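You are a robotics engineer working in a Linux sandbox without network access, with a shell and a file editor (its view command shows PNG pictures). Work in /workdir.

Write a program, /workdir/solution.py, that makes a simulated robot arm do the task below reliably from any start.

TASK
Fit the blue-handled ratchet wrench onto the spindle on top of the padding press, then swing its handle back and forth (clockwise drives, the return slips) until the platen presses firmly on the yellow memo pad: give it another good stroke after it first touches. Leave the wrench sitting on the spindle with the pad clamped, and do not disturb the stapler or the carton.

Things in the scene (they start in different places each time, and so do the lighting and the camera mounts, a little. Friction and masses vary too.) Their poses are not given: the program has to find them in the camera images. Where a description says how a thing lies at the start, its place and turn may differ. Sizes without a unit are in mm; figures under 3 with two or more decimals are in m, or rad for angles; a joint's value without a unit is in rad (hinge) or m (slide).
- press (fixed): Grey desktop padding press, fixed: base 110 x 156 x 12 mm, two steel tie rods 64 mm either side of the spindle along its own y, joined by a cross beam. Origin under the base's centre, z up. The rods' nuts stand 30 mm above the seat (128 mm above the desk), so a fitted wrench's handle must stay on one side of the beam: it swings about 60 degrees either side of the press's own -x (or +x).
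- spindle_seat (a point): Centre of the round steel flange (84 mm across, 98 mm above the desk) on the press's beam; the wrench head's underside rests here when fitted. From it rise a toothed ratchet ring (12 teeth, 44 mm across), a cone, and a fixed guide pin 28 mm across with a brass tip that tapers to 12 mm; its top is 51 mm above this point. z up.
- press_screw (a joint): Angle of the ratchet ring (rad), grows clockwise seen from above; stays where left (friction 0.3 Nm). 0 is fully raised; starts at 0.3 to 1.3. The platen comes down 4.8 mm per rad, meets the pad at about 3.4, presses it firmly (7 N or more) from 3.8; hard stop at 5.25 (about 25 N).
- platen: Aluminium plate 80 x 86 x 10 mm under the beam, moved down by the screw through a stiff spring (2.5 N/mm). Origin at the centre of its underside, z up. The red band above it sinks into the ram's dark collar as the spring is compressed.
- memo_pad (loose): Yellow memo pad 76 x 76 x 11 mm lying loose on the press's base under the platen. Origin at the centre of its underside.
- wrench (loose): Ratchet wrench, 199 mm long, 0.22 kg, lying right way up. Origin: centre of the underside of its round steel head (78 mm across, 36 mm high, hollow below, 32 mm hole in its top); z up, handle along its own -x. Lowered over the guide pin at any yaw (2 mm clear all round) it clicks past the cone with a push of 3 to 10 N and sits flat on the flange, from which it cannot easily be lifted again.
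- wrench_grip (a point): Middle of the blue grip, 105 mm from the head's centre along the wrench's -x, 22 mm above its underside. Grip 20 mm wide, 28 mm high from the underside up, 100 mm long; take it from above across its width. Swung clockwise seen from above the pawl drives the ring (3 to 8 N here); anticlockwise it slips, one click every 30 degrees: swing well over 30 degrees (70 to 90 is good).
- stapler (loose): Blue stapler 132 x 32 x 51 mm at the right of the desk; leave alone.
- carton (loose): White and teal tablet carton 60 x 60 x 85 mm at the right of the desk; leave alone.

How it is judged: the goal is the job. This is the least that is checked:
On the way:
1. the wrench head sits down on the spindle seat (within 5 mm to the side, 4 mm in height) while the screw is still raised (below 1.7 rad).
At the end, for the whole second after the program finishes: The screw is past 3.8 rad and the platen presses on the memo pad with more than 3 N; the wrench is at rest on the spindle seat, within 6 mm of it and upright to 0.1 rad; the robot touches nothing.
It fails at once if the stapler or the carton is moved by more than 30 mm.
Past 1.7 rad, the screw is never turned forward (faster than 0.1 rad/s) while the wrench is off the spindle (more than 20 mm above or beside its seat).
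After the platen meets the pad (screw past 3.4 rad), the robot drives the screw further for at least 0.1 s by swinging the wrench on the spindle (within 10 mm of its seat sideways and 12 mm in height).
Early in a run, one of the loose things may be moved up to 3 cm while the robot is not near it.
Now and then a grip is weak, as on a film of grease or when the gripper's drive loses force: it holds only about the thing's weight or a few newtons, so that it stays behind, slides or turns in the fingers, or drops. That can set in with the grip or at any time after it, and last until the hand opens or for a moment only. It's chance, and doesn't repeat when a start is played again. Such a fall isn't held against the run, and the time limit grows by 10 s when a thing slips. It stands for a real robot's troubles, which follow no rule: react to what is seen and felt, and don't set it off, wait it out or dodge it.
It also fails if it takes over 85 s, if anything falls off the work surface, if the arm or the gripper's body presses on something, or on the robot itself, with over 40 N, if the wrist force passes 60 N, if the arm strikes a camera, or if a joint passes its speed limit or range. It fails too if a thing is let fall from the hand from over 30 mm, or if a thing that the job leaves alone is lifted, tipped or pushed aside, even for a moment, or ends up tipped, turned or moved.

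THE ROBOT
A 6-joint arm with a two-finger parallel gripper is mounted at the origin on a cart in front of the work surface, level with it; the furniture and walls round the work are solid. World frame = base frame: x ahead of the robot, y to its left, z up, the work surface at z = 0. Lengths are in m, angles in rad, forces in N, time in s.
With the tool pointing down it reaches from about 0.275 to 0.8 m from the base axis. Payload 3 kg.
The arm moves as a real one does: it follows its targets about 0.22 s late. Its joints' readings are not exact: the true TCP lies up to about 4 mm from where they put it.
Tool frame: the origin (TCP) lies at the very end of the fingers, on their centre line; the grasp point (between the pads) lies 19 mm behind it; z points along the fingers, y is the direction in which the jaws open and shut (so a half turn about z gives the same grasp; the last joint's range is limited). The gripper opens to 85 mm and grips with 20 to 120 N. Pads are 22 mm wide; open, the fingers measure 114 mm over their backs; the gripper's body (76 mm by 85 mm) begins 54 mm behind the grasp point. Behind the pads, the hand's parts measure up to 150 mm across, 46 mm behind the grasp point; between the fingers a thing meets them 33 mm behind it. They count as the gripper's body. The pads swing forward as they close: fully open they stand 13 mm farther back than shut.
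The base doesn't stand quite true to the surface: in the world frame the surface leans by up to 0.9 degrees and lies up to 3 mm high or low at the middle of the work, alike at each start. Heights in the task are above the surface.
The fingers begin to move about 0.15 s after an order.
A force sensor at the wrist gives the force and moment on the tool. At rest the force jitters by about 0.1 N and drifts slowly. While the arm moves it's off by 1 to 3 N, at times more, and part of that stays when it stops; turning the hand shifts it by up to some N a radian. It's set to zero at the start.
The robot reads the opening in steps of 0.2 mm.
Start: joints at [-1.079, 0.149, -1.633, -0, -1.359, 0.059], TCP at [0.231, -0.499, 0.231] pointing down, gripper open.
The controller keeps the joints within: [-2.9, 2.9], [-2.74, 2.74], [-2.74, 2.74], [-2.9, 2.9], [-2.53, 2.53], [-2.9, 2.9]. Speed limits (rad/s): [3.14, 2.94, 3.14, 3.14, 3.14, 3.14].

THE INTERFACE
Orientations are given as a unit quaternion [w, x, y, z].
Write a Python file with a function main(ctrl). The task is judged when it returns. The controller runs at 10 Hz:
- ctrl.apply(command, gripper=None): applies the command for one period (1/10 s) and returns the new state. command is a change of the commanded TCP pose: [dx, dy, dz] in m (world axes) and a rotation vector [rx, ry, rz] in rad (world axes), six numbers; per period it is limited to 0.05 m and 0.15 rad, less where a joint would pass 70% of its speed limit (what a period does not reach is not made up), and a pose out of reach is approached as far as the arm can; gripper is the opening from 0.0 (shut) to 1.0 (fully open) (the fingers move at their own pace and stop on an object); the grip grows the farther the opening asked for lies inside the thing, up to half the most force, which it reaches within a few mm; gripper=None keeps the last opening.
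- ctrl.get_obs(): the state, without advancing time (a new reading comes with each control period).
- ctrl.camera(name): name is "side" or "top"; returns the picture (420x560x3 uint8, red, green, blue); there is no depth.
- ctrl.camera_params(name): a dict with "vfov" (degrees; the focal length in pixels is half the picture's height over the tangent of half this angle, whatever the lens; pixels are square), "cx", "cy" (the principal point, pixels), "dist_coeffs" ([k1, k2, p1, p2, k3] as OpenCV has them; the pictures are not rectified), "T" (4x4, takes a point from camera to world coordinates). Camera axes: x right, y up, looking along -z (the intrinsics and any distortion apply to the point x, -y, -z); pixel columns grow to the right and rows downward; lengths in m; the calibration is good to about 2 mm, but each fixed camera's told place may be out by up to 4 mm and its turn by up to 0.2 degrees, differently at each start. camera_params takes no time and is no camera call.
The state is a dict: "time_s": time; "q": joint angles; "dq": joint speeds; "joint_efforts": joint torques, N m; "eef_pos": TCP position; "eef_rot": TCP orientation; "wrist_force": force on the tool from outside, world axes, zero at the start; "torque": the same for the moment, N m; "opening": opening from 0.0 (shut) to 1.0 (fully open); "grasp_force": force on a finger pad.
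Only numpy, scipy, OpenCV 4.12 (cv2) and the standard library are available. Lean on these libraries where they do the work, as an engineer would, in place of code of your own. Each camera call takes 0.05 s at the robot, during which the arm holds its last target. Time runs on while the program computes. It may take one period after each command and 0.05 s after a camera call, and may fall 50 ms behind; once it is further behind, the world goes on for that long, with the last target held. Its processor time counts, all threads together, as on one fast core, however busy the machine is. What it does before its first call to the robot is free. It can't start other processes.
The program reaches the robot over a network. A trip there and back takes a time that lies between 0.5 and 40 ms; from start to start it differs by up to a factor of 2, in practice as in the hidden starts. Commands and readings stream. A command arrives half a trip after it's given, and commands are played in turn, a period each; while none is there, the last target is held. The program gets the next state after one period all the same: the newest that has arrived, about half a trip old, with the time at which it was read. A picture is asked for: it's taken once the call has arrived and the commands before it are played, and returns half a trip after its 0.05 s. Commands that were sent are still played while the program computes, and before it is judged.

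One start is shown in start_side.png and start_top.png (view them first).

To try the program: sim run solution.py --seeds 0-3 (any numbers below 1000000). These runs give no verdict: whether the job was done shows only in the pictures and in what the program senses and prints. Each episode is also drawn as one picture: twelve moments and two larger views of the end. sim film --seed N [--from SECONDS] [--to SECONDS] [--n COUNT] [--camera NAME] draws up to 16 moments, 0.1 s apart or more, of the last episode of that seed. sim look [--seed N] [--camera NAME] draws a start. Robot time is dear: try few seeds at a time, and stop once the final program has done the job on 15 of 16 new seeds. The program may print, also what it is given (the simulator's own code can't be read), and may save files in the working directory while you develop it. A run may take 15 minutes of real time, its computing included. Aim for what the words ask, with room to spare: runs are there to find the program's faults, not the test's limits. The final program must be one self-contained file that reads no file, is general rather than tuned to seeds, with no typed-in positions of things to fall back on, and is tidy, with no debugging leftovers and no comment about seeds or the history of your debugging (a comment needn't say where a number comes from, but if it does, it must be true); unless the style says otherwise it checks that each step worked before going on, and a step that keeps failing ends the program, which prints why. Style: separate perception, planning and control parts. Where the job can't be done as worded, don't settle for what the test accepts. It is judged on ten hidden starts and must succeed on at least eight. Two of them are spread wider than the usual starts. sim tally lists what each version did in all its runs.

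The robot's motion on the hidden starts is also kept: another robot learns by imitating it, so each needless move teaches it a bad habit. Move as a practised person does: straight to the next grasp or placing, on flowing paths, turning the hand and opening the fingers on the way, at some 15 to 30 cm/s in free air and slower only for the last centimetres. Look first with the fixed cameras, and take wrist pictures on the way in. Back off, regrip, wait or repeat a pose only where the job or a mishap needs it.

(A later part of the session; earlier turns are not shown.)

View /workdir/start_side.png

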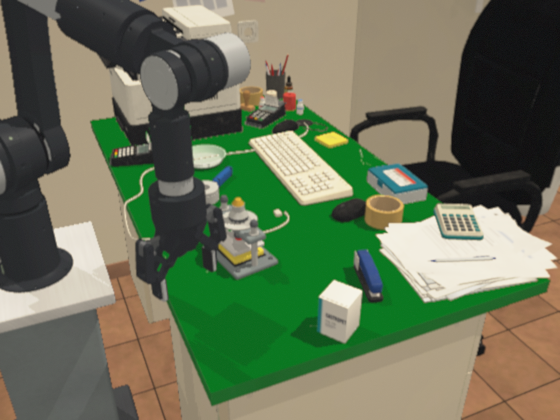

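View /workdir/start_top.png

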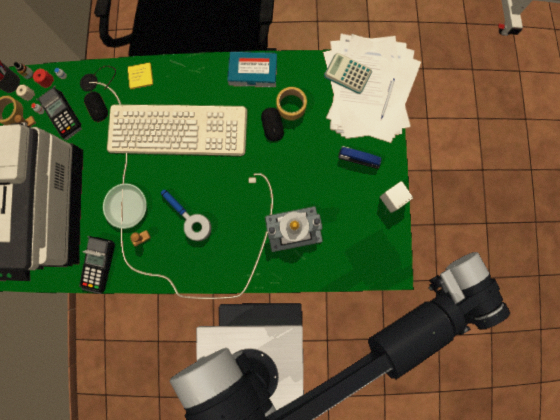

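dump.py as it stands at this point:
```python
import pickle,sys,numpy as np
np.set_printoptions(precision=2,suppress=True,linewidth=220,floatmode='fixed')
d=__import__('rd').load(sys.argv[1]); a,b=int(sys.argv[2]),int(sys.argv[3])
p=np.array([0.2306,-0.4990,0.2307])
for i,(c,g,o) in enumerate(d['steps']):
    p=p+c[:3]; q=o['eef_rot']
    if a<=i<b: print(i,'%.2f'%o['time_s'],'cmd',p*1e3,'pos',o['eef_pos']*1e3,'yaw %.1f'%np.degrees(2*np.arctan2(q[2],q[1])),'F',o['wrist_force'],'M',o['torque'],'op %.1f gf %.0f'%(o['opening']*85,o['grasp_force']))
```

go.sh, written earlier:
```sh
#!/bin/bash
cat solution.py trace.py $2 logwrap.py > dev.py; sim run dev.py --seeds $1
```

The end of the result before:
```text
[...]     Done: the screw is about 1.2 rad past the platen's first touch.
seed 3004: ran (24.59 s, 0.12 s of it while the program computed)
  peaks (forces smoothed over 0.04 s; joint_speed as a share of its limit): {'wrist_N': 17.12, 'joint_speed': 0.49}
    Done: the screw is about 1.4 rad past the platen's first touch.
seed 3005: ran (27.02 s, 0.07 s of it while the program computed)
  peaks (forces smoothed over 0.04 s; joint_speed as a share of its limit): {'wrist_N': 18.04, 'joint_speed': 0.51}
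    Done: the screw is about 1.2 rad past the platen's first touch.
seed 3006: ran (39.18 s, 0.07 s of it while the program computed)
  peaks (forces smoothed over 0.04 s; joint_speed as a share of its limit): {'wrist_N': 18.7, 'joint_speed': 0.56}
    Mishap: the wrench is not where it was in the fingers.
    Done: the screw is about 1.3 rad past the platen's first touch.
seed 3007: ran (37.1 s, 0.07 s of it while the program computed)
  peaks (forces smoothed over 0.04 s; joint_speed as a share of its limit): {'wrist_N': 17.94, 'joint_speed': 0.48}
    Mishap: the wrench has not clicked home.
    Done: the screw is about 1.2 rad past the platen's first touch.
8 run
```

```bash
cd /workdir && for s in 3002 3006 3007; do sim film --seed $s --from 4 --to 11.5 --n 16 --camera side; done; python - <<'E'
import cv2,numpy as np,glob,os
R=[]
for s in (3002,3006,3007):
    im=cv2.imread(max(glob.glob(f'/workdir/pics/part_*_{s}.png'),key=os.path.getmtime))
    T=[]
    for r in range(4):
        for c in range(4):
            t=cv2.resize(im[r*225+55:r*225+175,c*300+95:c*300+215],(240,240),interpolation=cv2.INTER_CUBIC); cv2.putText(t,f'{s} {4+.5*(4*r+c):.1f}',(2,14),0,.5,(0,255,255)); T.append(t)
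    R+= [np.hstack(T[:8]),np.hstack(T[8:])]
cv2.imwrite('/workdir/z.png',np.vstack(R))
E
```

View /workdir/z.png

```text
picture: /workdir/pics/part_12_3002.png
picture: /workdir/pics/part_13_3006.png
picture: /workdir/pics/part_14_3007.png
```

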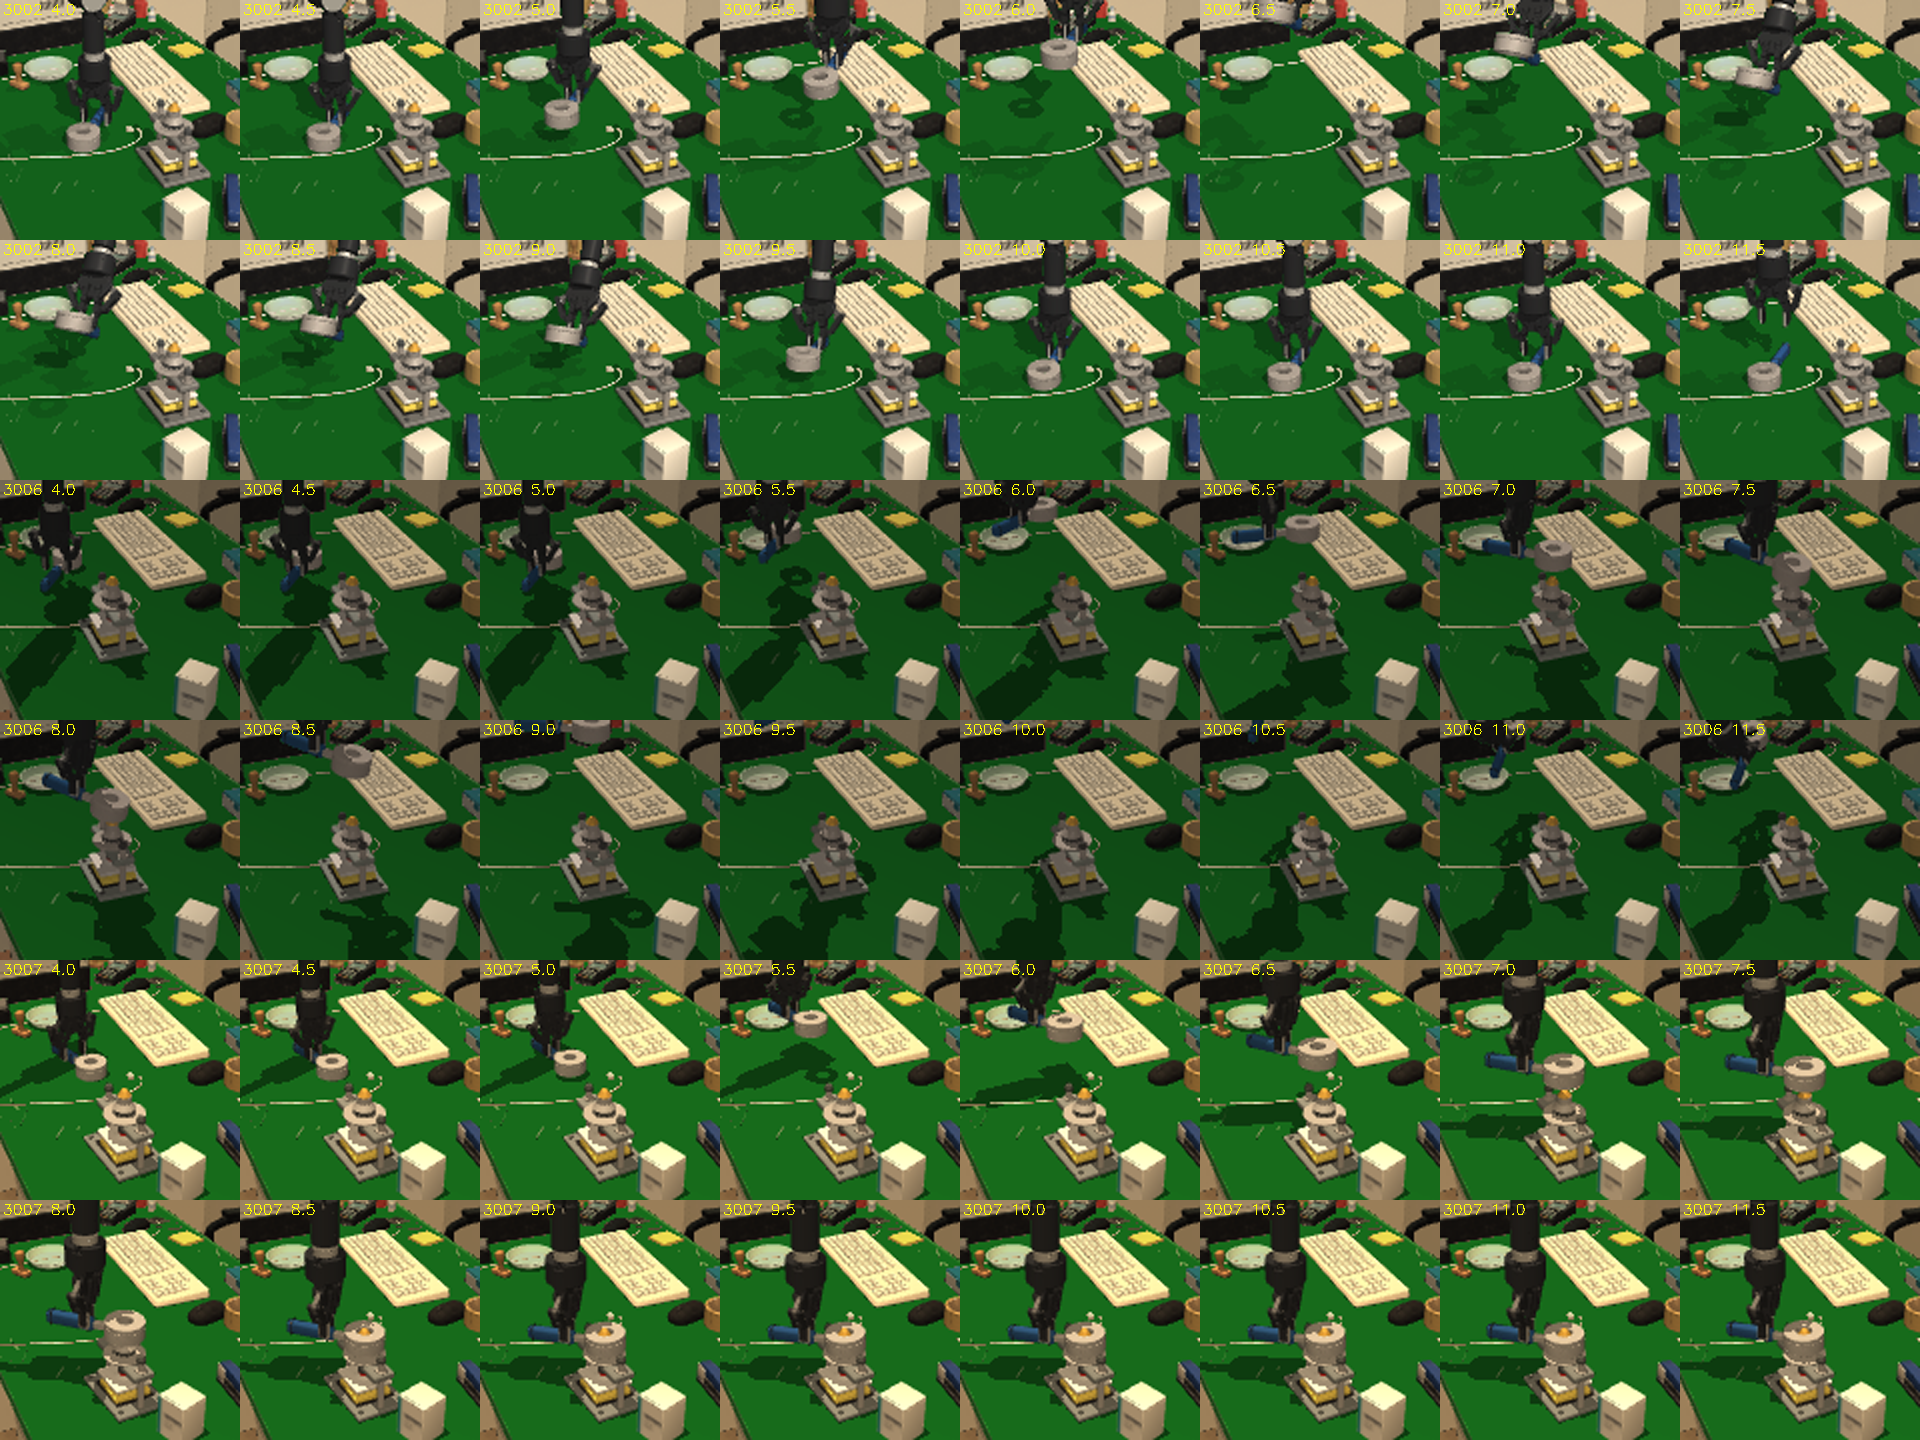

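```bash
cd /workdir && sim run solution.py --seeds 3008-3015 | grep -v -e drawn -e printed; md5sum solution.py; sim tally | tail -4 | cut -c1-220; python - <<'E'
import cv2,numpy as np,glob
T=[]
for s in range(3000,3016):
    im=cv2.imread(glob.glob(f'/workdir/pics/film_*_{s}.png')[0])
    t=im[675:,600:][110:400,170:560].copy(); cv2.putText(t,str(s),(4,20),0,.7,(0,255,255),2); T.append(t)
cv2.imwrite('/workdir/z.png',np.vstack([np.hstack(T[i:i+4]) for i in range(0,16,4)]))
E
```

View /workdir/z.png

```text
seed 3008: ran (19.24 s, 0.09 s of it while the program computed)
  peaks (forces smoothed over 0.04 s; joint_speed as a share of its limit): {'wrist_N': 18.79, 'joint_speed': 0.46}
    Mishap: the head sticks on the spindle.
    Stopped: the wrench is lost, or does not lie flat.
seed 3009: ran (23.33 s, 0.07 s of it while the program computed)
  peaks (forces smoothed over 0.04 s; joint_speed as a share of its limit): {'wrist_N': 18.15, 'joint_speed': 0.38}
    Done: the screw is about 1.2 rad past the platen's first touch.
seed 3010: ran (24.54 s, 0.09 s of it while the program computed)
  peaks (forces smoothed over 0.04 s; joint_speed as a share of its limit): {'wrist_N': 19.35, 'joint_speed': 0.51}
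    Done: the screw is about 1.3 rad past the platen's first touch.
seed 3011: ran (24.4 s, 0.09 s of it while the program computed)
  peaks (forces smoothed over 0.04 s; joint_speed as a share of its limit): {'wrist_N': 16.17, 'joint_speed': 0.36}
    Done: the screw is about 1.1 rad past the platen's first touch.
seed 3012: stopped at 3.61 s: the force at the wrist passed 60 N (3.61 s, 0.05 s of it while the program computed)
  peaks (forces smoothed over 0.04 s; joint_speed as a share of its limit): {'wrist_N': 62.05, 'joint_speed': 0.29}
seed 3013: ran (25.23 s, 0.06 s of it while the program computed)
  peaks (forces smoothed over 0.04 s; joint_speed as a share of its limit): {'wrist_N': 18.21, 'joint_speed': 0.54}
    Done: the screw is about 1.2 rad past the platen's first touch.
seed 3014: ran (29.73 s, 0.07 s of it while the program computed)
  peaks (forces smoothed over 0.04 s; joint_speed as a share of its limit): {'wrist_N': 19.6, 'joint_speed': 0.48}
    Done: the screw is about 1.3 rad past the platen's first touch.
seed 3015: ran (20.73 s, 0.08 s of it while the program computed)
  peaks (forces smoothed over 0.04 s; joint_speed as a share of its limit): {'wrist_N': 31.34, 'joint_speed': 0.54}
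    Mishap: the pawl does not catch.
    Stopped: the wrench is lost, or does not lie flat.
8 run
1e737dc891ae2615e2f63efdfafe50e4  solution.py
version 23, dev.py: 1 runs, on seeds 1007; peak wrist force 22 N, highest fall 0 mm, largest shift of a thing to be left alone 0 mm
version 24, solution.py: 16 runs, on seeds 2000-2015; peak wrist force 22 N, highest fall 4 mm, largest shift of a thing to be left alone 0 mm
version 25, dev.py: 1 runs, on seeds 2014; peak wrist force 18 N, highest fall 0 mm, largest shift of a thing to be left alone 0 mm
version 26, solution.py as it stands: 16 runs, on seeds 3000-3015; peak wrist force 62 N, highest fall 0 mm, largest shift of a thing to be left alone 0 mm
```

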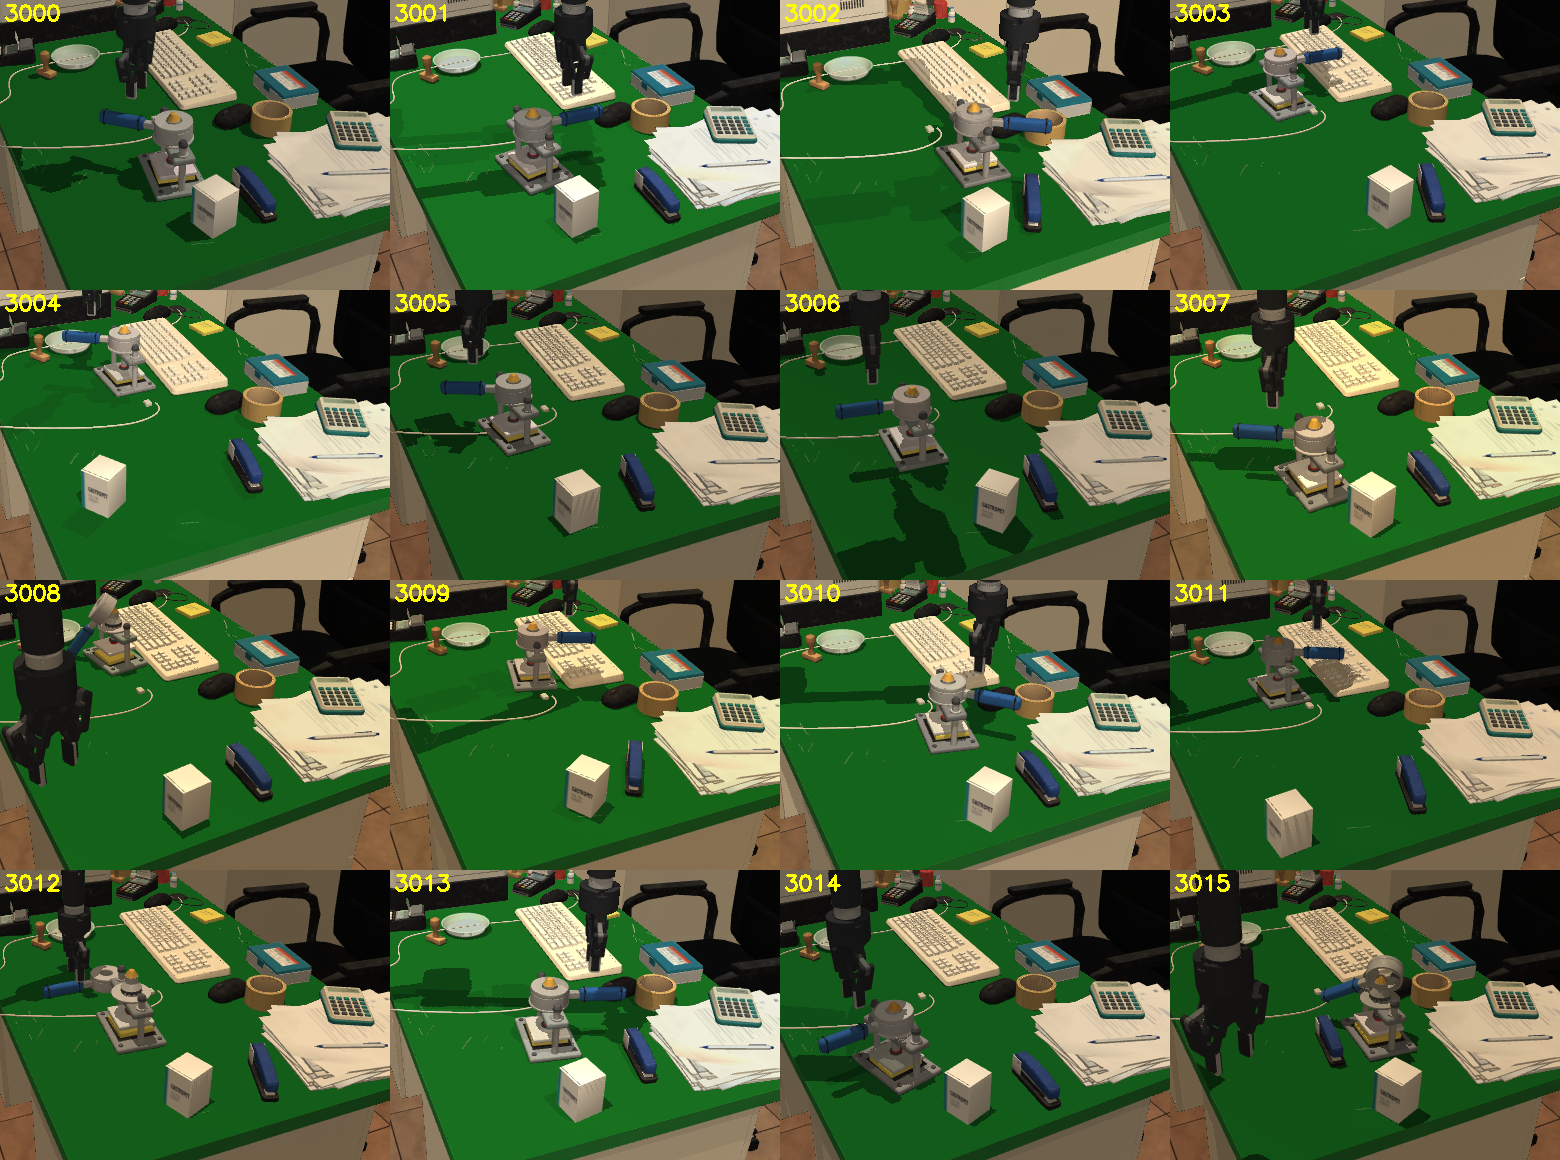

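```bash
cd /workdir && cat > zf.py <<'E'
import cv2,numpy as np,glob,os,sys,subprocess
# seed from to cam x y size ...
A=sys.argv[1:]; R=[]
for i in range(0,len(A),7):
    s,a,b,cam,x,y,w=A[i:i+7]; x,y,w=int(x),int(y),int(w)
    subprocess.run(f'sim film --seed {s} --from {a} --to {b} --n 16 --camera {cam}',shell=True,capture_output=True)
    im=cv2.imread(max(glob.glob(f'/workdir/pics/part_*_{s}.png'),key=os.path.getmtime)); T=[]
    for k in range(16):
        r,c=divmod(k,4); t=cv2.resize(im[r*225+y:r*225+y+w,c*300+x:c*300+x+w],(240,240),interpolation=cv2.INTER_CUBIC)
        cv2.putText(t,f'{s} {float(a)+k*(float(b)-float(a))/15:.1f}',(2,14),0,.5,(0,255,255)); T.append(t)
    R+=[np.hstack(T[:8]),np.hstack(T[8:])]
cv2.imwrite('/workdir/z.png',np.vstack(R))
E
python zf.py 3008 4.5 16.5 side 95 50 90 3012 2.1 3.6 side 85 60 90 3015 6 18 side 130 80 90
```

View /workdir/z.png

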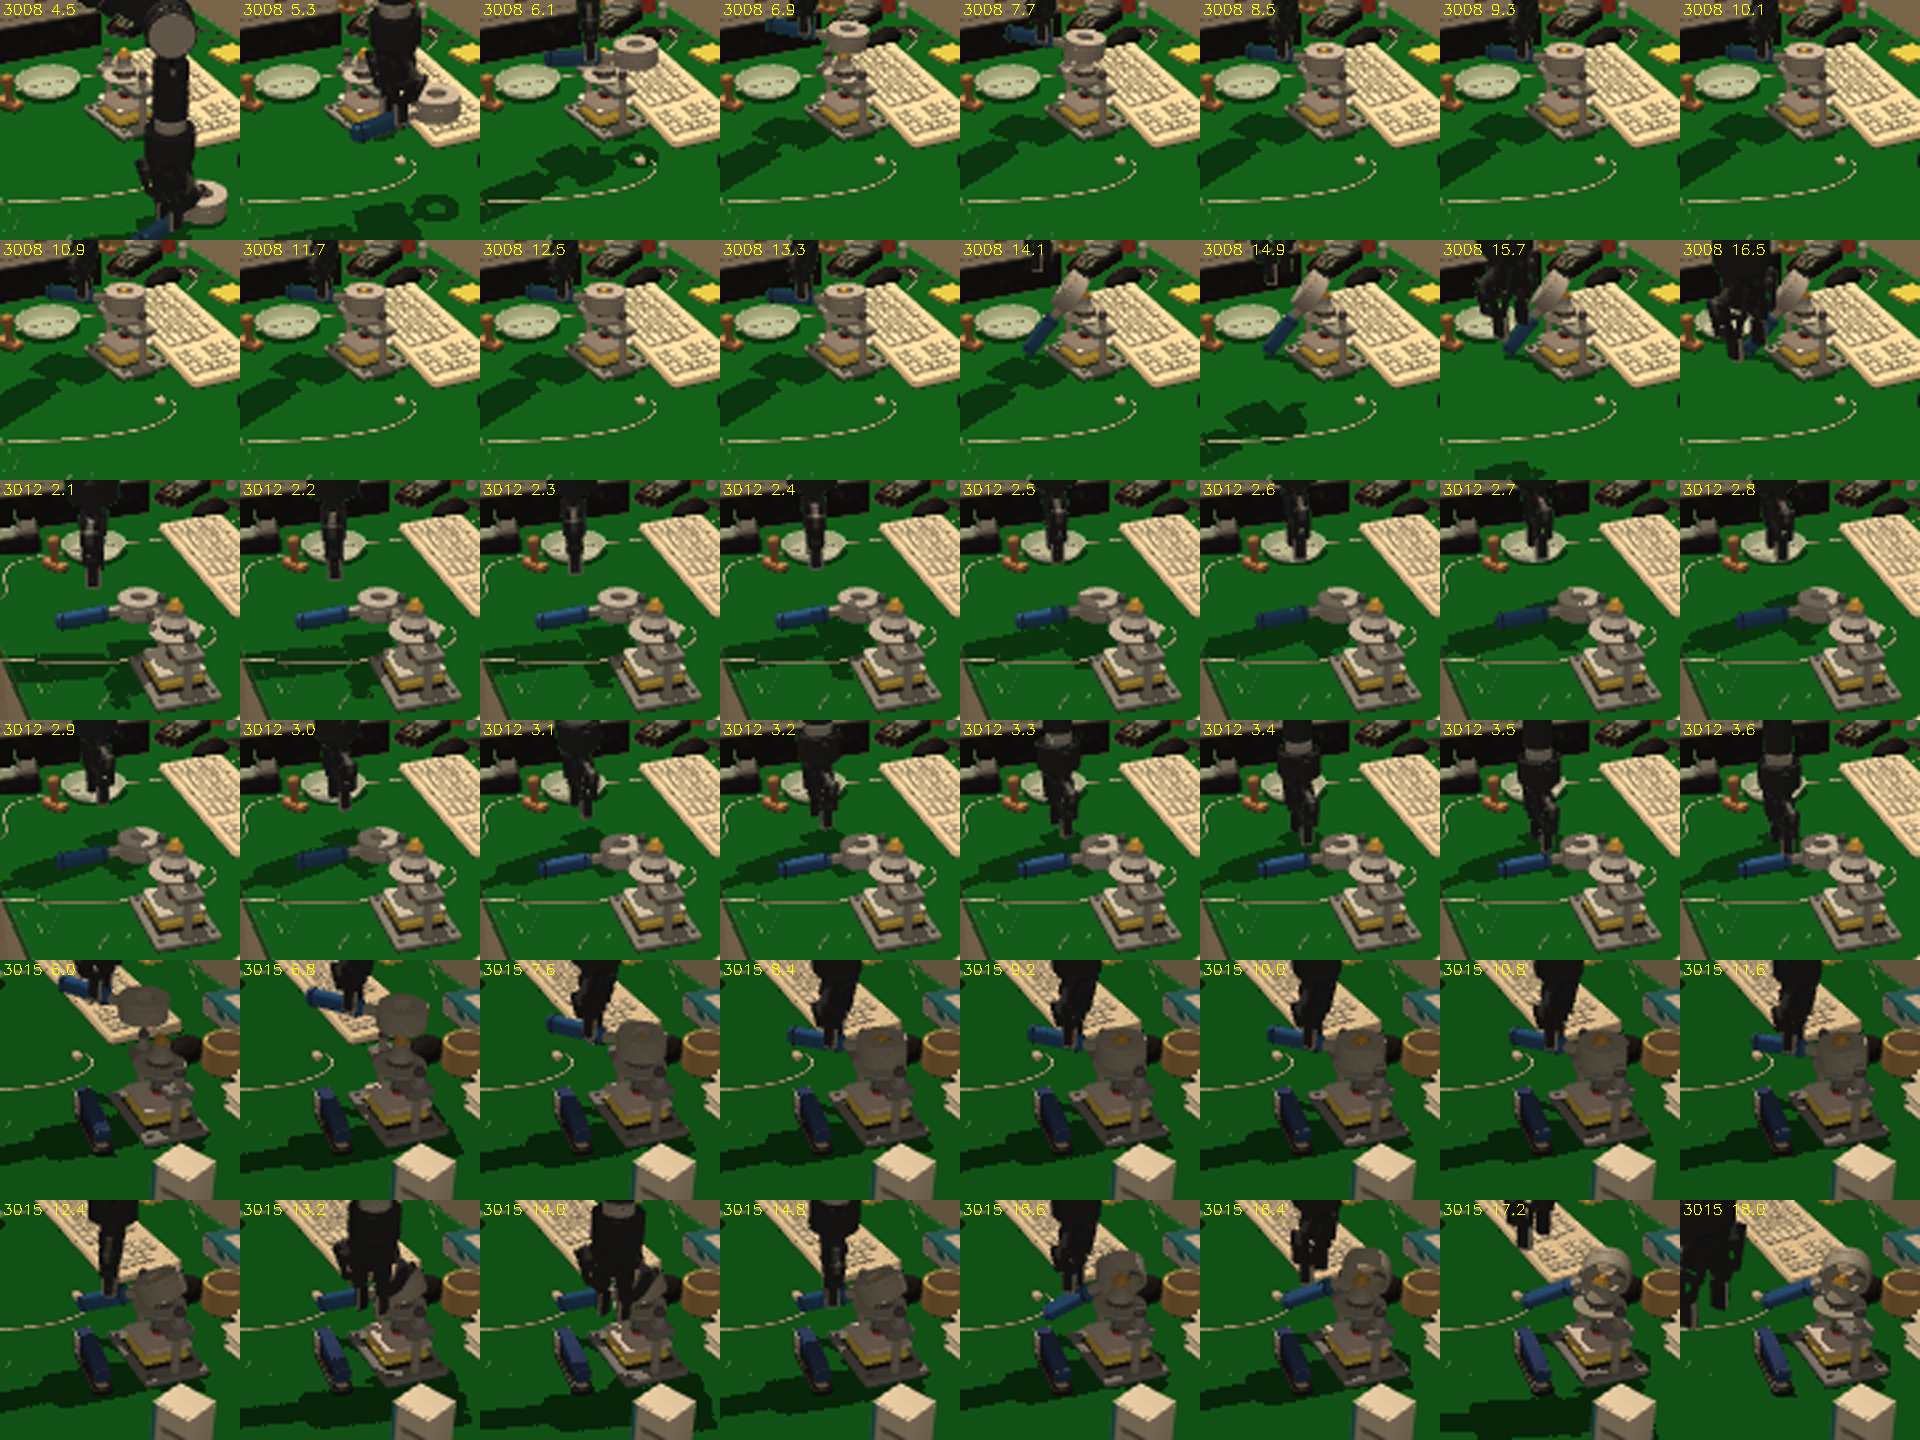

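```bash
cd /workdir && cat > h.py <<'E'

def _stop(s): raise Failure('dev stop')
Job.ratchet=_stop; Job.find_again=_stop; Job.stand_clear=_stop
E
./go.sh 3008 h.py | cut -c1-170; python dump.py $(ls -t data | head -1) 64 125 | cut -c1-150; ./go.sh 3015 h.py | cut -c1-170;  python dump.py $(ls -t data | head -1) 62 110 | cut -c1-150
```

```text
seed 3008: ran (10.72 s, 0.05 s of it while the program computed)
  peaks (forces smoothed over 0.04 s; joint_speed as a share of its limit): {'wrist_N': 18.79, 'joint_speed': 0.46}
  printed:
    log /workdir/data/r28599_16340.pkl
    [0 0.1s] find_press Press(xy=array([0.6139, 0.1728]), yaw=np.float64(0.11910536913316597))
    [0 0.1s] find_wrench (Wrench(xy=array([ 0.6126, -0.1942]), heading=np.float64(-2.8128043156050966)), [0.8])
    [0 0.2s] plan_job (array([ 0.3288,  3.1416,  3.2607,  2.4578, -0.6837]), np.float64(0.08))
    [10 1.3s] track_wrench ('top', array([0., 0.]), [0.8])
    [15 1.8s] track_wrench ('side', array([0., 0.]), [0.64])
    [19 2.3s] track_wrench ('side', array([-0.0205,  0.0133]), [0.63])
    [51 5.6s] hangs_down (False, [0.48])
    [64 7.0s] head_error ((array([ 0.007 , -0.0031, -0.0013]), np.float32(0.65538824)), [0.66, 0.42])
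    [87 9.4s] sits_flat (np.True_, [0.42, 0.24, 0.15, 0.17])
    [87 9.4s] Stopped: dev stop.
seed 3008 drawn, picture: /workdir/pics/film_83_3008.png
1 run
64 7.14 cmd [551.46 223.50 178.39] pos [552.13 222.32 179.63] yaw -39.2 F [-0.15 -0.32 -2.43] M [0.05 0.06 0.01] op 18.7 gf 59
65 7.24 cmd [548.59 224.75 175.44] pos [552.05 222.62 179.52] yaw -39.2 F [ 0.08 -0.39 -2.50] M [0.04 0.06 0.01] op 18.7 gf 59
66 7.34 cmd [545.71 226.01 168.99] pos [551.71 223.46 179.52] yaw -39.2 F [ 0.50 -0.05 -2.33] M [0.04 0.05 0.01] op 18.7 gf 59
67 7.44 cmd [545.07 226.29 160.06] pos [550.42 224.75 177.93] yaw -39.2 F [-0.27  0.36 -1.94] M [ 0.05  0.04 -0.00] op 18.7 gf 59
68 7.54 cmd [545.07 226.29 150.66] pos [548.31 225.71 171.47] yaw -39.2 F [ 0.16  0.24 -3.02] M [0.05 0.06 0.01] op 18.7 gf 59
69 7.64 cmd [545.07 226.29 141.73] pos [546.60 226.04 164.42] yaw -39.2 F [ 0.50  0.61 -2.28] M [ 0.04  0.07 -0.01] op 18.7 gf 59
70 7.74 cmd [545.07 226.29 135.28] pos [546.03 226.22 155.71] yaw -39.2 F [ 0.80 -0.31 -1.62] M [0.04 0.06 0.01] op 18.7 gf 59
71 7.84 cmd [545.07 226.29 132.28] pos [545.53 226.09 146.54] yaw -39.2 F [ 0.34  0.94 -2.15] M [0.05 0.06 0.00] op 18.7 gf 59
72 7.94 cmd [545.07 226.29 129.28] pos [545.18 225.96 139.44] yaw -39.2 F [ 0.62  0.29 -2.23] M [ 0.03  0.06 -0.00] op 18.7 gf 59
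73 8.04 cmd [545.07 226.29 126.28] pos [545.14 225.94 134.80] yaw -39.2 F [ 0.51 -0.53 -2.56] M [0.05 0.05 0.01] op 18.7 gf 59
74 8.14 cmd [545.07 226.29 123.28] pos [545.36 226.00 131.44] yaw -39.2 F [ 0.61 -0.56 -1.60] M [-0.08 -0.15  0.01] op 18.7 gf 59
75 8.24 cmd [545.07 226.29 120.28] pos [545.72 226.17 128.49] yaw -39.2 F [ 1.21 -0.91 -0.59] M [-0.14 -0.36  0.05] op 18.7 gf 59
76 8.34 cmd [545.07 226.29 117.28] pos [545.56 226.05 125.37] yaw -39.2 F [ 1.00 -0.69 -0.73] M [-0.22 -0.27  0.00] op 18.7 gf 59
77 8.44 cmd [545.07 226.29 114.58] pos [545.60 226.07 122.29] yaw -39.2 F [0.09 0.19 2.32] M [-0.20 -0.47  0.01] op 18.7 gf 59
78 8.54 cmd [545.07 226.29 112.68] pos [545.55 226.06 119.25] yaw -39.2 F [ 1.72  0.19 -2.36] M [ 0.01 -0.21  0.07] op 18.7 gf 59
79 8.64 cmd [545.07 226.29 111.20] pos [544.90 225.73 115.95] yaw -39.2 F [ 1.30 -1.48 -1.50] M [-0.16 -0.15 -0.02] op 18.7 gf 59
80 8.74 cmd [545.07 226.29 110.20] pos [544.68 225.62 113.77] yaw -39.2 F [-0.61 -1.51 -0.45] M [-0.26 -0.05 -0.09] op 18.7 gf 58
81 8.84 cmd [545.07 226.29 109.20] pos [545.16 225.81 112.73] yaw -39.2 F [-1.22 -1.83  3.80] M [-0.32 -0.12 -0.13] op 18.7 gf 58
82 8.94 cmd [545.07 226.29 108.60] pos [545.62 226.03 112.37] yaw -39.2 F [-2.60 -1.58  9.72] M [-0.41  0.04 -0.15] op 18.7 gf 59
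83 9.04 cmd [545.07 226.29 113.31] pos [545.91 226.17 112.09] yaw -39.2 F [-4.25 -1.45 14.51] M [-0.43  0.30 -0.19] op 18.7 gf 59
84 9.14 cmd [545.07 226.29 113.31] pos [545.88 226.17 111.90] yaw -39.2 F [-0.81 -0.34  0.31] M [-0.03  0.02 -0.00] op 21.0 gf 0
85 9.24 cmd [545.57 226.02 113.31] pos [545.81 226.16 111.83] yaw -39.2 F [-0.07 -0.03 -0.13] M [-0.01 -0.00 -0.00] op 24.9 gf 0
86 9.34 cmd [545.57 226.02 113.31] pos [544.83 226.95 111.31] yaw -39.2 F [ 0.28  0.38 -0.17] M [-0.01 -0.05  0.01] op 24.9 gf 0
seed 3015: ran (13.17 s, 0.07 s of it while the program computed)
  peaks (forces smoothed over 0.04 s; joint_speed as a share of its limit): {'wrist_N': 21.34, 'joint_speed': 0.54}
  printed:
    log /workdir/data/r28615_49826.pkl
    [0 0.1s] find_press Press(xy=array([ 0.6309, -0.2265]), yaw=np.float64(-0.07811277907874818))
    [0 0.1s] find_wrench (Wrench(xy=array([ 0.5288, -0.0585]), heading=np.float64(1.263483444655187)), [0.74])
    [0 0.2s] plan_job (array([-1.8781,  3.1416,  3.0635,  2.2606, -0.881 ]), np.float64(0.08))
    [16 1.9s] track_wrench ('top', array([0., 0.]), [0.73])
    [22 2.6s] track_wrench ('side', array([ 0.0092, -0.0109]), [0.53])
    [26 3.0s] track_wrench ('side', array([0., 0.]), [0.31])
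    [45 5.0s] hangs_down (np.False_, [0.23, 0.26, 0.28, 0.17, 0.13])
    [59 6.6s] head_error ((array([0.0013, 0.0037, 0.0005]), np.float32(0.3367877)), [0.34, 0.29])
    [111 11.9s] sits_flat (np.False_, [0.15, 0.23, 0.26, 0.15])
    [111 11.9s] Mishap: the wrench has not clicked home.
    [111 11.9s] Stopped: dev stop.
seed 3015 drawn, picture: /workdir/pics/film_84_3015.png
1 run
62 6.98 cmd [ 578.84 -168.67  160.20] pos [ 579.42 -166.83  177.70] yaw -50.5 F [-0.14  0.46 -2.03] M [ 0.08  0.11 -0.01] op 18.5 gf 60
63 7.08 cmd [ 578.84 -168.67  150.80] pos [ 581.72 -168.62  173.98] yaw -50.5 F [ 0.08  0.13 -1.25] M [ 0.03  0.00 -0.01] op 18.5 gf 60
64 7.18 cmd [ 578.84 -168.67  141.87] pos [ 580.87 -169.13  165.07] yaw -50.5 F [-0.41 -1.37 -2.29] M [0.06 0.05 0.01] op 18.5 gf 60
65 7.28 cmd [ 578.84 -168.67  135.42] pos [ 579.57 -169.11  154.92] yaw -50.5 F [ 0.10 -0.68 -2.96] M [ 0.07  0.06 -0.01] op 18.5 gf 60
66 7.38 cmd [ 578.84 -168.67  132.42] pos [ 579.16 -169.06  146.06] yaw -50.5 F [ 0.27 -0.64 -1.96] M [ 0.07  0.05 -0.00] op 18.5 gf 60
67 7.48 cmd [ 578.84 -168.67  129.42] pos [ 578.94 -169.07  139.42] yaw -50.5 F [-0.22  1.14 -2.36] M [ 0.06  0.05 -0.00] op 18.5 gf 60
68 7.58 cmd [ 578.84 -168.67  126.42] pos [ 578.93 -169.06  134.98] yaw -50.5 F [ 0.52 -0.01 -2.16] M [0.07 0.05 0.00] op 18.5 gf 60
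69 7.68 cmd [ 578.84 -168.67  123.42] pos [ 579.04 -169.10  131.58] yaw -50.5 F [ 0.67 -0.33 -1.77] M [0.05 0.05 0.00] op 18.5 gf 60
70 7.78 cmd [ 578.84 -168.67  120.42] pos [ 579.12 -169.15  128.41] yaw -50.5 F [ 0.93 -0.06 -1.52] M [-0.07 -0.10  0.01] op 18.5 gf 60
71 7.88 cmd [ 578.84 -168.67  117.42] pos [ 579.81 -168.79  125.64] yaw -50.5 F [1.98 2.00 2.04] M [ 0.18 -0.53  0.21] op 18.5 gf 61
72 7.98 cmd [ 578.90 -168.60  115.61] pos [ 580.20 -168.71  123.06] yaw -50.4 F [3.66 5.37 3.16] M [ 0.60 -0.88  0.46] op 18.5 gf 62
73 8.08 cmd [ 579.27 -168.02  115.22] pos [ 580.51 -168.71  120.78] yaw -50.4 F [4.29 7.71 9.28] M [ 0.83 -1.32  0.62] op 18.5 gf 63
74 8.18 cmd [ 579.73 -167.13  115.76] pos [ 580.78 -168.75  119.24] yaw -50.4 F [3.25 9.29 8.33] M [ 1.21 -1.08  0.66] op 18.5 gf 62
75 8.28 cmd [ 580.05 -166.18  116.20] pos [ 580.86 -168.76  118.42] yaw -50.4 F [2.75 9.75 8.33] M [ 1.19 -0.96  0.61] op 18.5 gf 62
76 8.38 cmd [ 580.30 -165.21  116.60] pos [ 580.85 -168.79  118.13] yaw -50.4 F [2.97 8.60 9.96] M [ 1.06 -1.05  0.63] op 18.5 gf 62
77 8.48 cmd [ 580.61 -164.26  116.98] pos [ 580.86 -168.80  118.15] yaw -50.4 F [2.99 8.67 9.96] M [ 1.06 -1.08  0.61] op 18.5 gf 62
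78 8.58 cmd [ 580.92 -163.31  117.36] pos [ 580.88 -168.79  118.16] yaw -50.5 F [3.62 9.07 9.76] M [ 1.13 -1.13  0.66] op 18.5 gf 63
79 8.68 cmd [ 581.27 -162.38  117.74] pos [ 580.88 -168.76  118.15] yaw -50.6 F [3.97 9.41 9.56] M [ 1.21 -1.20  0.70] op 18.5 gf 63
80 8.78 cmd [ 581.64 -161.45  118.11] pos [ 581.09 -168.34  118.19] yaw -50.6 F [ 5.18  4.41 10.79] M [ 0.28 -1.47  0.48] op 18.5 gf 62
81 8.88 cmd [ 582.18 -160.96  118.50] pos [ 581.17 -167.76  118.13] yaw -50.7 F [2.85 2.75 9.71] M [ 0.00 -1.10  0.27] op 18.5 gf 62
82 8.98 cmd [ 582.37 -160.75  118.78] pos [ 581.30 -167.37  118.16] yaw -50.8 F [1.97 1.20 9.90] M [-0.34 -0.96  0.14] op 18.5 gf 61
83 9.08 cmd [ 582.37 -160.75  118.87] pos [ 581.21 -166.90  117.88] yaw -50.8 F [ 2.60  2.27 -4.24] M [ 0.43 -0.40  0.27] op 18.5 gf 60
84 9.18 cmd [ 582.51 -160.61  117.66] pos [ 581.46 -165.98  117.73] yaw -50.9 F [ 0.30 -1.10 -1.59] M [-0.20 -0.15 -0.00] op 18.5 gf 60
85 9.28 cmd [ 582.51 -160.61  116.49] pos [ 581.24 -164.33  117.51] yaw -50.8 F [ 0.59 -1.38 -1.22] M [-0.27 -0.10 -0.04] op 18.5 gf 60
86 9.38 cmd [ 582.51 -160.61  115.40] pos [ 581.44 -162.86  117.10] yaw -50.7 F [ 3.64 -6.82 -0.45] M [-1.23 -0.71 -0.14] op 18.5 gf 60
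87 9.48 cmd [ 582.90 -161.35  114.95] pos [ 581.51 -162.66  116.71] yaw -50.7 F [  7.25 -11.65   1.17] M [-2.23 -1.45 -0.16] op 18.5 gf 60
88 9.58 cmd [ 583.43 -162.19  115.25] pos [ 581.46 -162.67  116.19] yaw -50.7 F [  8.76 -13.31   2.27] M [-2.56 -1.76 -0.13] op 18.5 gf 60
89 9.68 cmd [ 583.98 -163.03  115.55] pos [ 581.51 -162.68  115.30] yaw -50.7 F [  9.75 -13.48   1.13] M [-2.52 -1.78 -0.11] op 18.5 gf 60
90 9.78 cmd [ 584.57 -163.84  115.85] pos [ 581.68 -162.65  114.67] yaw -50.7 F [ 5.32 -9.10 -0.11] M [-1.68 -1.02 -0.14] op 18.5 gf 60
91 9.88 cmd [ 585.07 -164.70  115.71] pos [ 581.85 -162.64  114.02] yaw -50.7 F [ 2.69 -5.91 -1.36] M [-1.05 -0.44 -0.17] op 18.5 gf 60
92 9.98 cmd [ 585.33 -165.28  115.05] pos [ 582.20 -162.61  113.45] yaw -50.6 F [ 0.33 -2.65 -2.29] M [-0.45 -0.04 -0.11] op 18.5 gf 60
93 10.08 cmd [ 585.33 -165.30  114.05] pos [ 583.43 -162.89  113.71] yaw -50.5 F [ 0.02 -2.43 -2.63] M [-0.34  0.00 -0.09] op 18.5 gf 60
94 10.18 cmd [ 585.33 -165.30  113.05] pos [ 584.03 -163.05  114.04] yaw -50.5 F [-2.05 -2.64 -2.74] M [-0.40  0.39 -0.26] op 18.5 gf 60
95 10.28 cmd [ 585.23 -165.42  112.05] pos [ 584.25 -163.15  113.77] yaw -50.4 F [-3.05 -3.70 -1.63] M [-0.66  0.52 -0.38] op 18.5 gf 60
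96 10.38 cmd [ 584.97 -165.70  111.21] pos [ 584.28 -163.17  113.39] yaw -50.4 F [-2.60 -4.79 -1.37] M [-0.84  0.49 -0.38] op 18.5 gf 60
97 10.48 cmd [ 584.72 -166.12  110.45] pos [ 584.18 -163.13  112.91] yaw -50.4 F [-2.35 -4.42 -1.32] M [-0.76  0.41 -0.35] op 18.5 gf 60
98 10.58 cmd [ 584.51 -166.47  109.65] pos [ 584.07 -163.11  112.48] yaw -50.3 F [-3.04 -4.32 -1.35] M [-0.72  0.48 -0.37] op 18.5 gf 60
99 10.68 cmd [ 584.23 -166.84  108.88] pos [ 584.49 -163.54  112.04] yaw -50.3 F [-3.14 -3.33 -1.66] M [-0.58  0.56 -0.36] op 18.5 gf 60
100 10.78 cmd [ 583.98 -167.08  108.02] pos [ 584.75 -164.21  111.64] yaw -50.3 F [-5.71 -0.83 -2.15] M [-0.14  0.93 -0.37] op 18.5 gf 60
101 10.88 cmd [ 583.41 -167.14  107.24] pos [ 584.89 -164.91  111.31] yaw -50.4 F [-6.76  1.89 -1.68] M [ 0.25  1.17 -0.35] op 18.5 gf 60
102 10.98 cmd [ 582.66 -166.91  106.63] pos [ 584.91 -165.09  111.13] yaw -50.4 F [-8.76  3.59 -1.48] M [ 0.57  1.48 -0.37] op 18.5 gf 60
103 11.08 cmd [ 581.74 -166.52  106.30] pos [ 584.90 -165.17  110.77] yaw -50.3 F [-8.57  2.54 -0.42] M [ 0.35  1.38 -0.37] op 18.5 gf 60
104 11.18 cmd [ 580.79 -166.22  106.02] pos [ 584.74 -165.24  109.64] yaw -50.4 F [-5.40  0.87 -1.19] M [ 0.16  0.88 -0.24] op 18.5 gf 60
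105 11.28 cmd [ 580.27 -166.12  105.31] pos [ 584.57 -165.26  108.38] yaw -50.3 F [-1.77  0.23  3.41] M [-0.07  0.29 -0.09] op 18.5 gf 60
106 11.38 cmd [ 580.27 -166.12  104.69] pos [ 584.57 -165.25  107.42] yaw -50.3 F [-2.15  1.84 18.45] M [-0.20 -0.00 -0.03] op 18.5 gf 62
107 11.48 cmd [ 580.27 -166.12  108.37] pos [ 584.74 -165.27  107.08] yaw -50.3 F [-1.71  2.58 21.10] M [-0.16 -0.21  0.01] op 18.5 gf 63
108 11.58 cmd [ 580.27 -166.12  108.37] pos [ 584.51 -165.23  106.92] yaw -50.3 F [-0.40  0.48  0.70] M [ 0.05  0.07 -0.00] op 21.0 gf 0
109 11.68 cmd [ 584.75 -165.05  108.37] pos [ 583.10 -164.88  105.63] yaw -50.3 F [ 0.69 -0.03 -0.56] M [ 0.00 -0.01  0.01] op 24.9 gf 0
```

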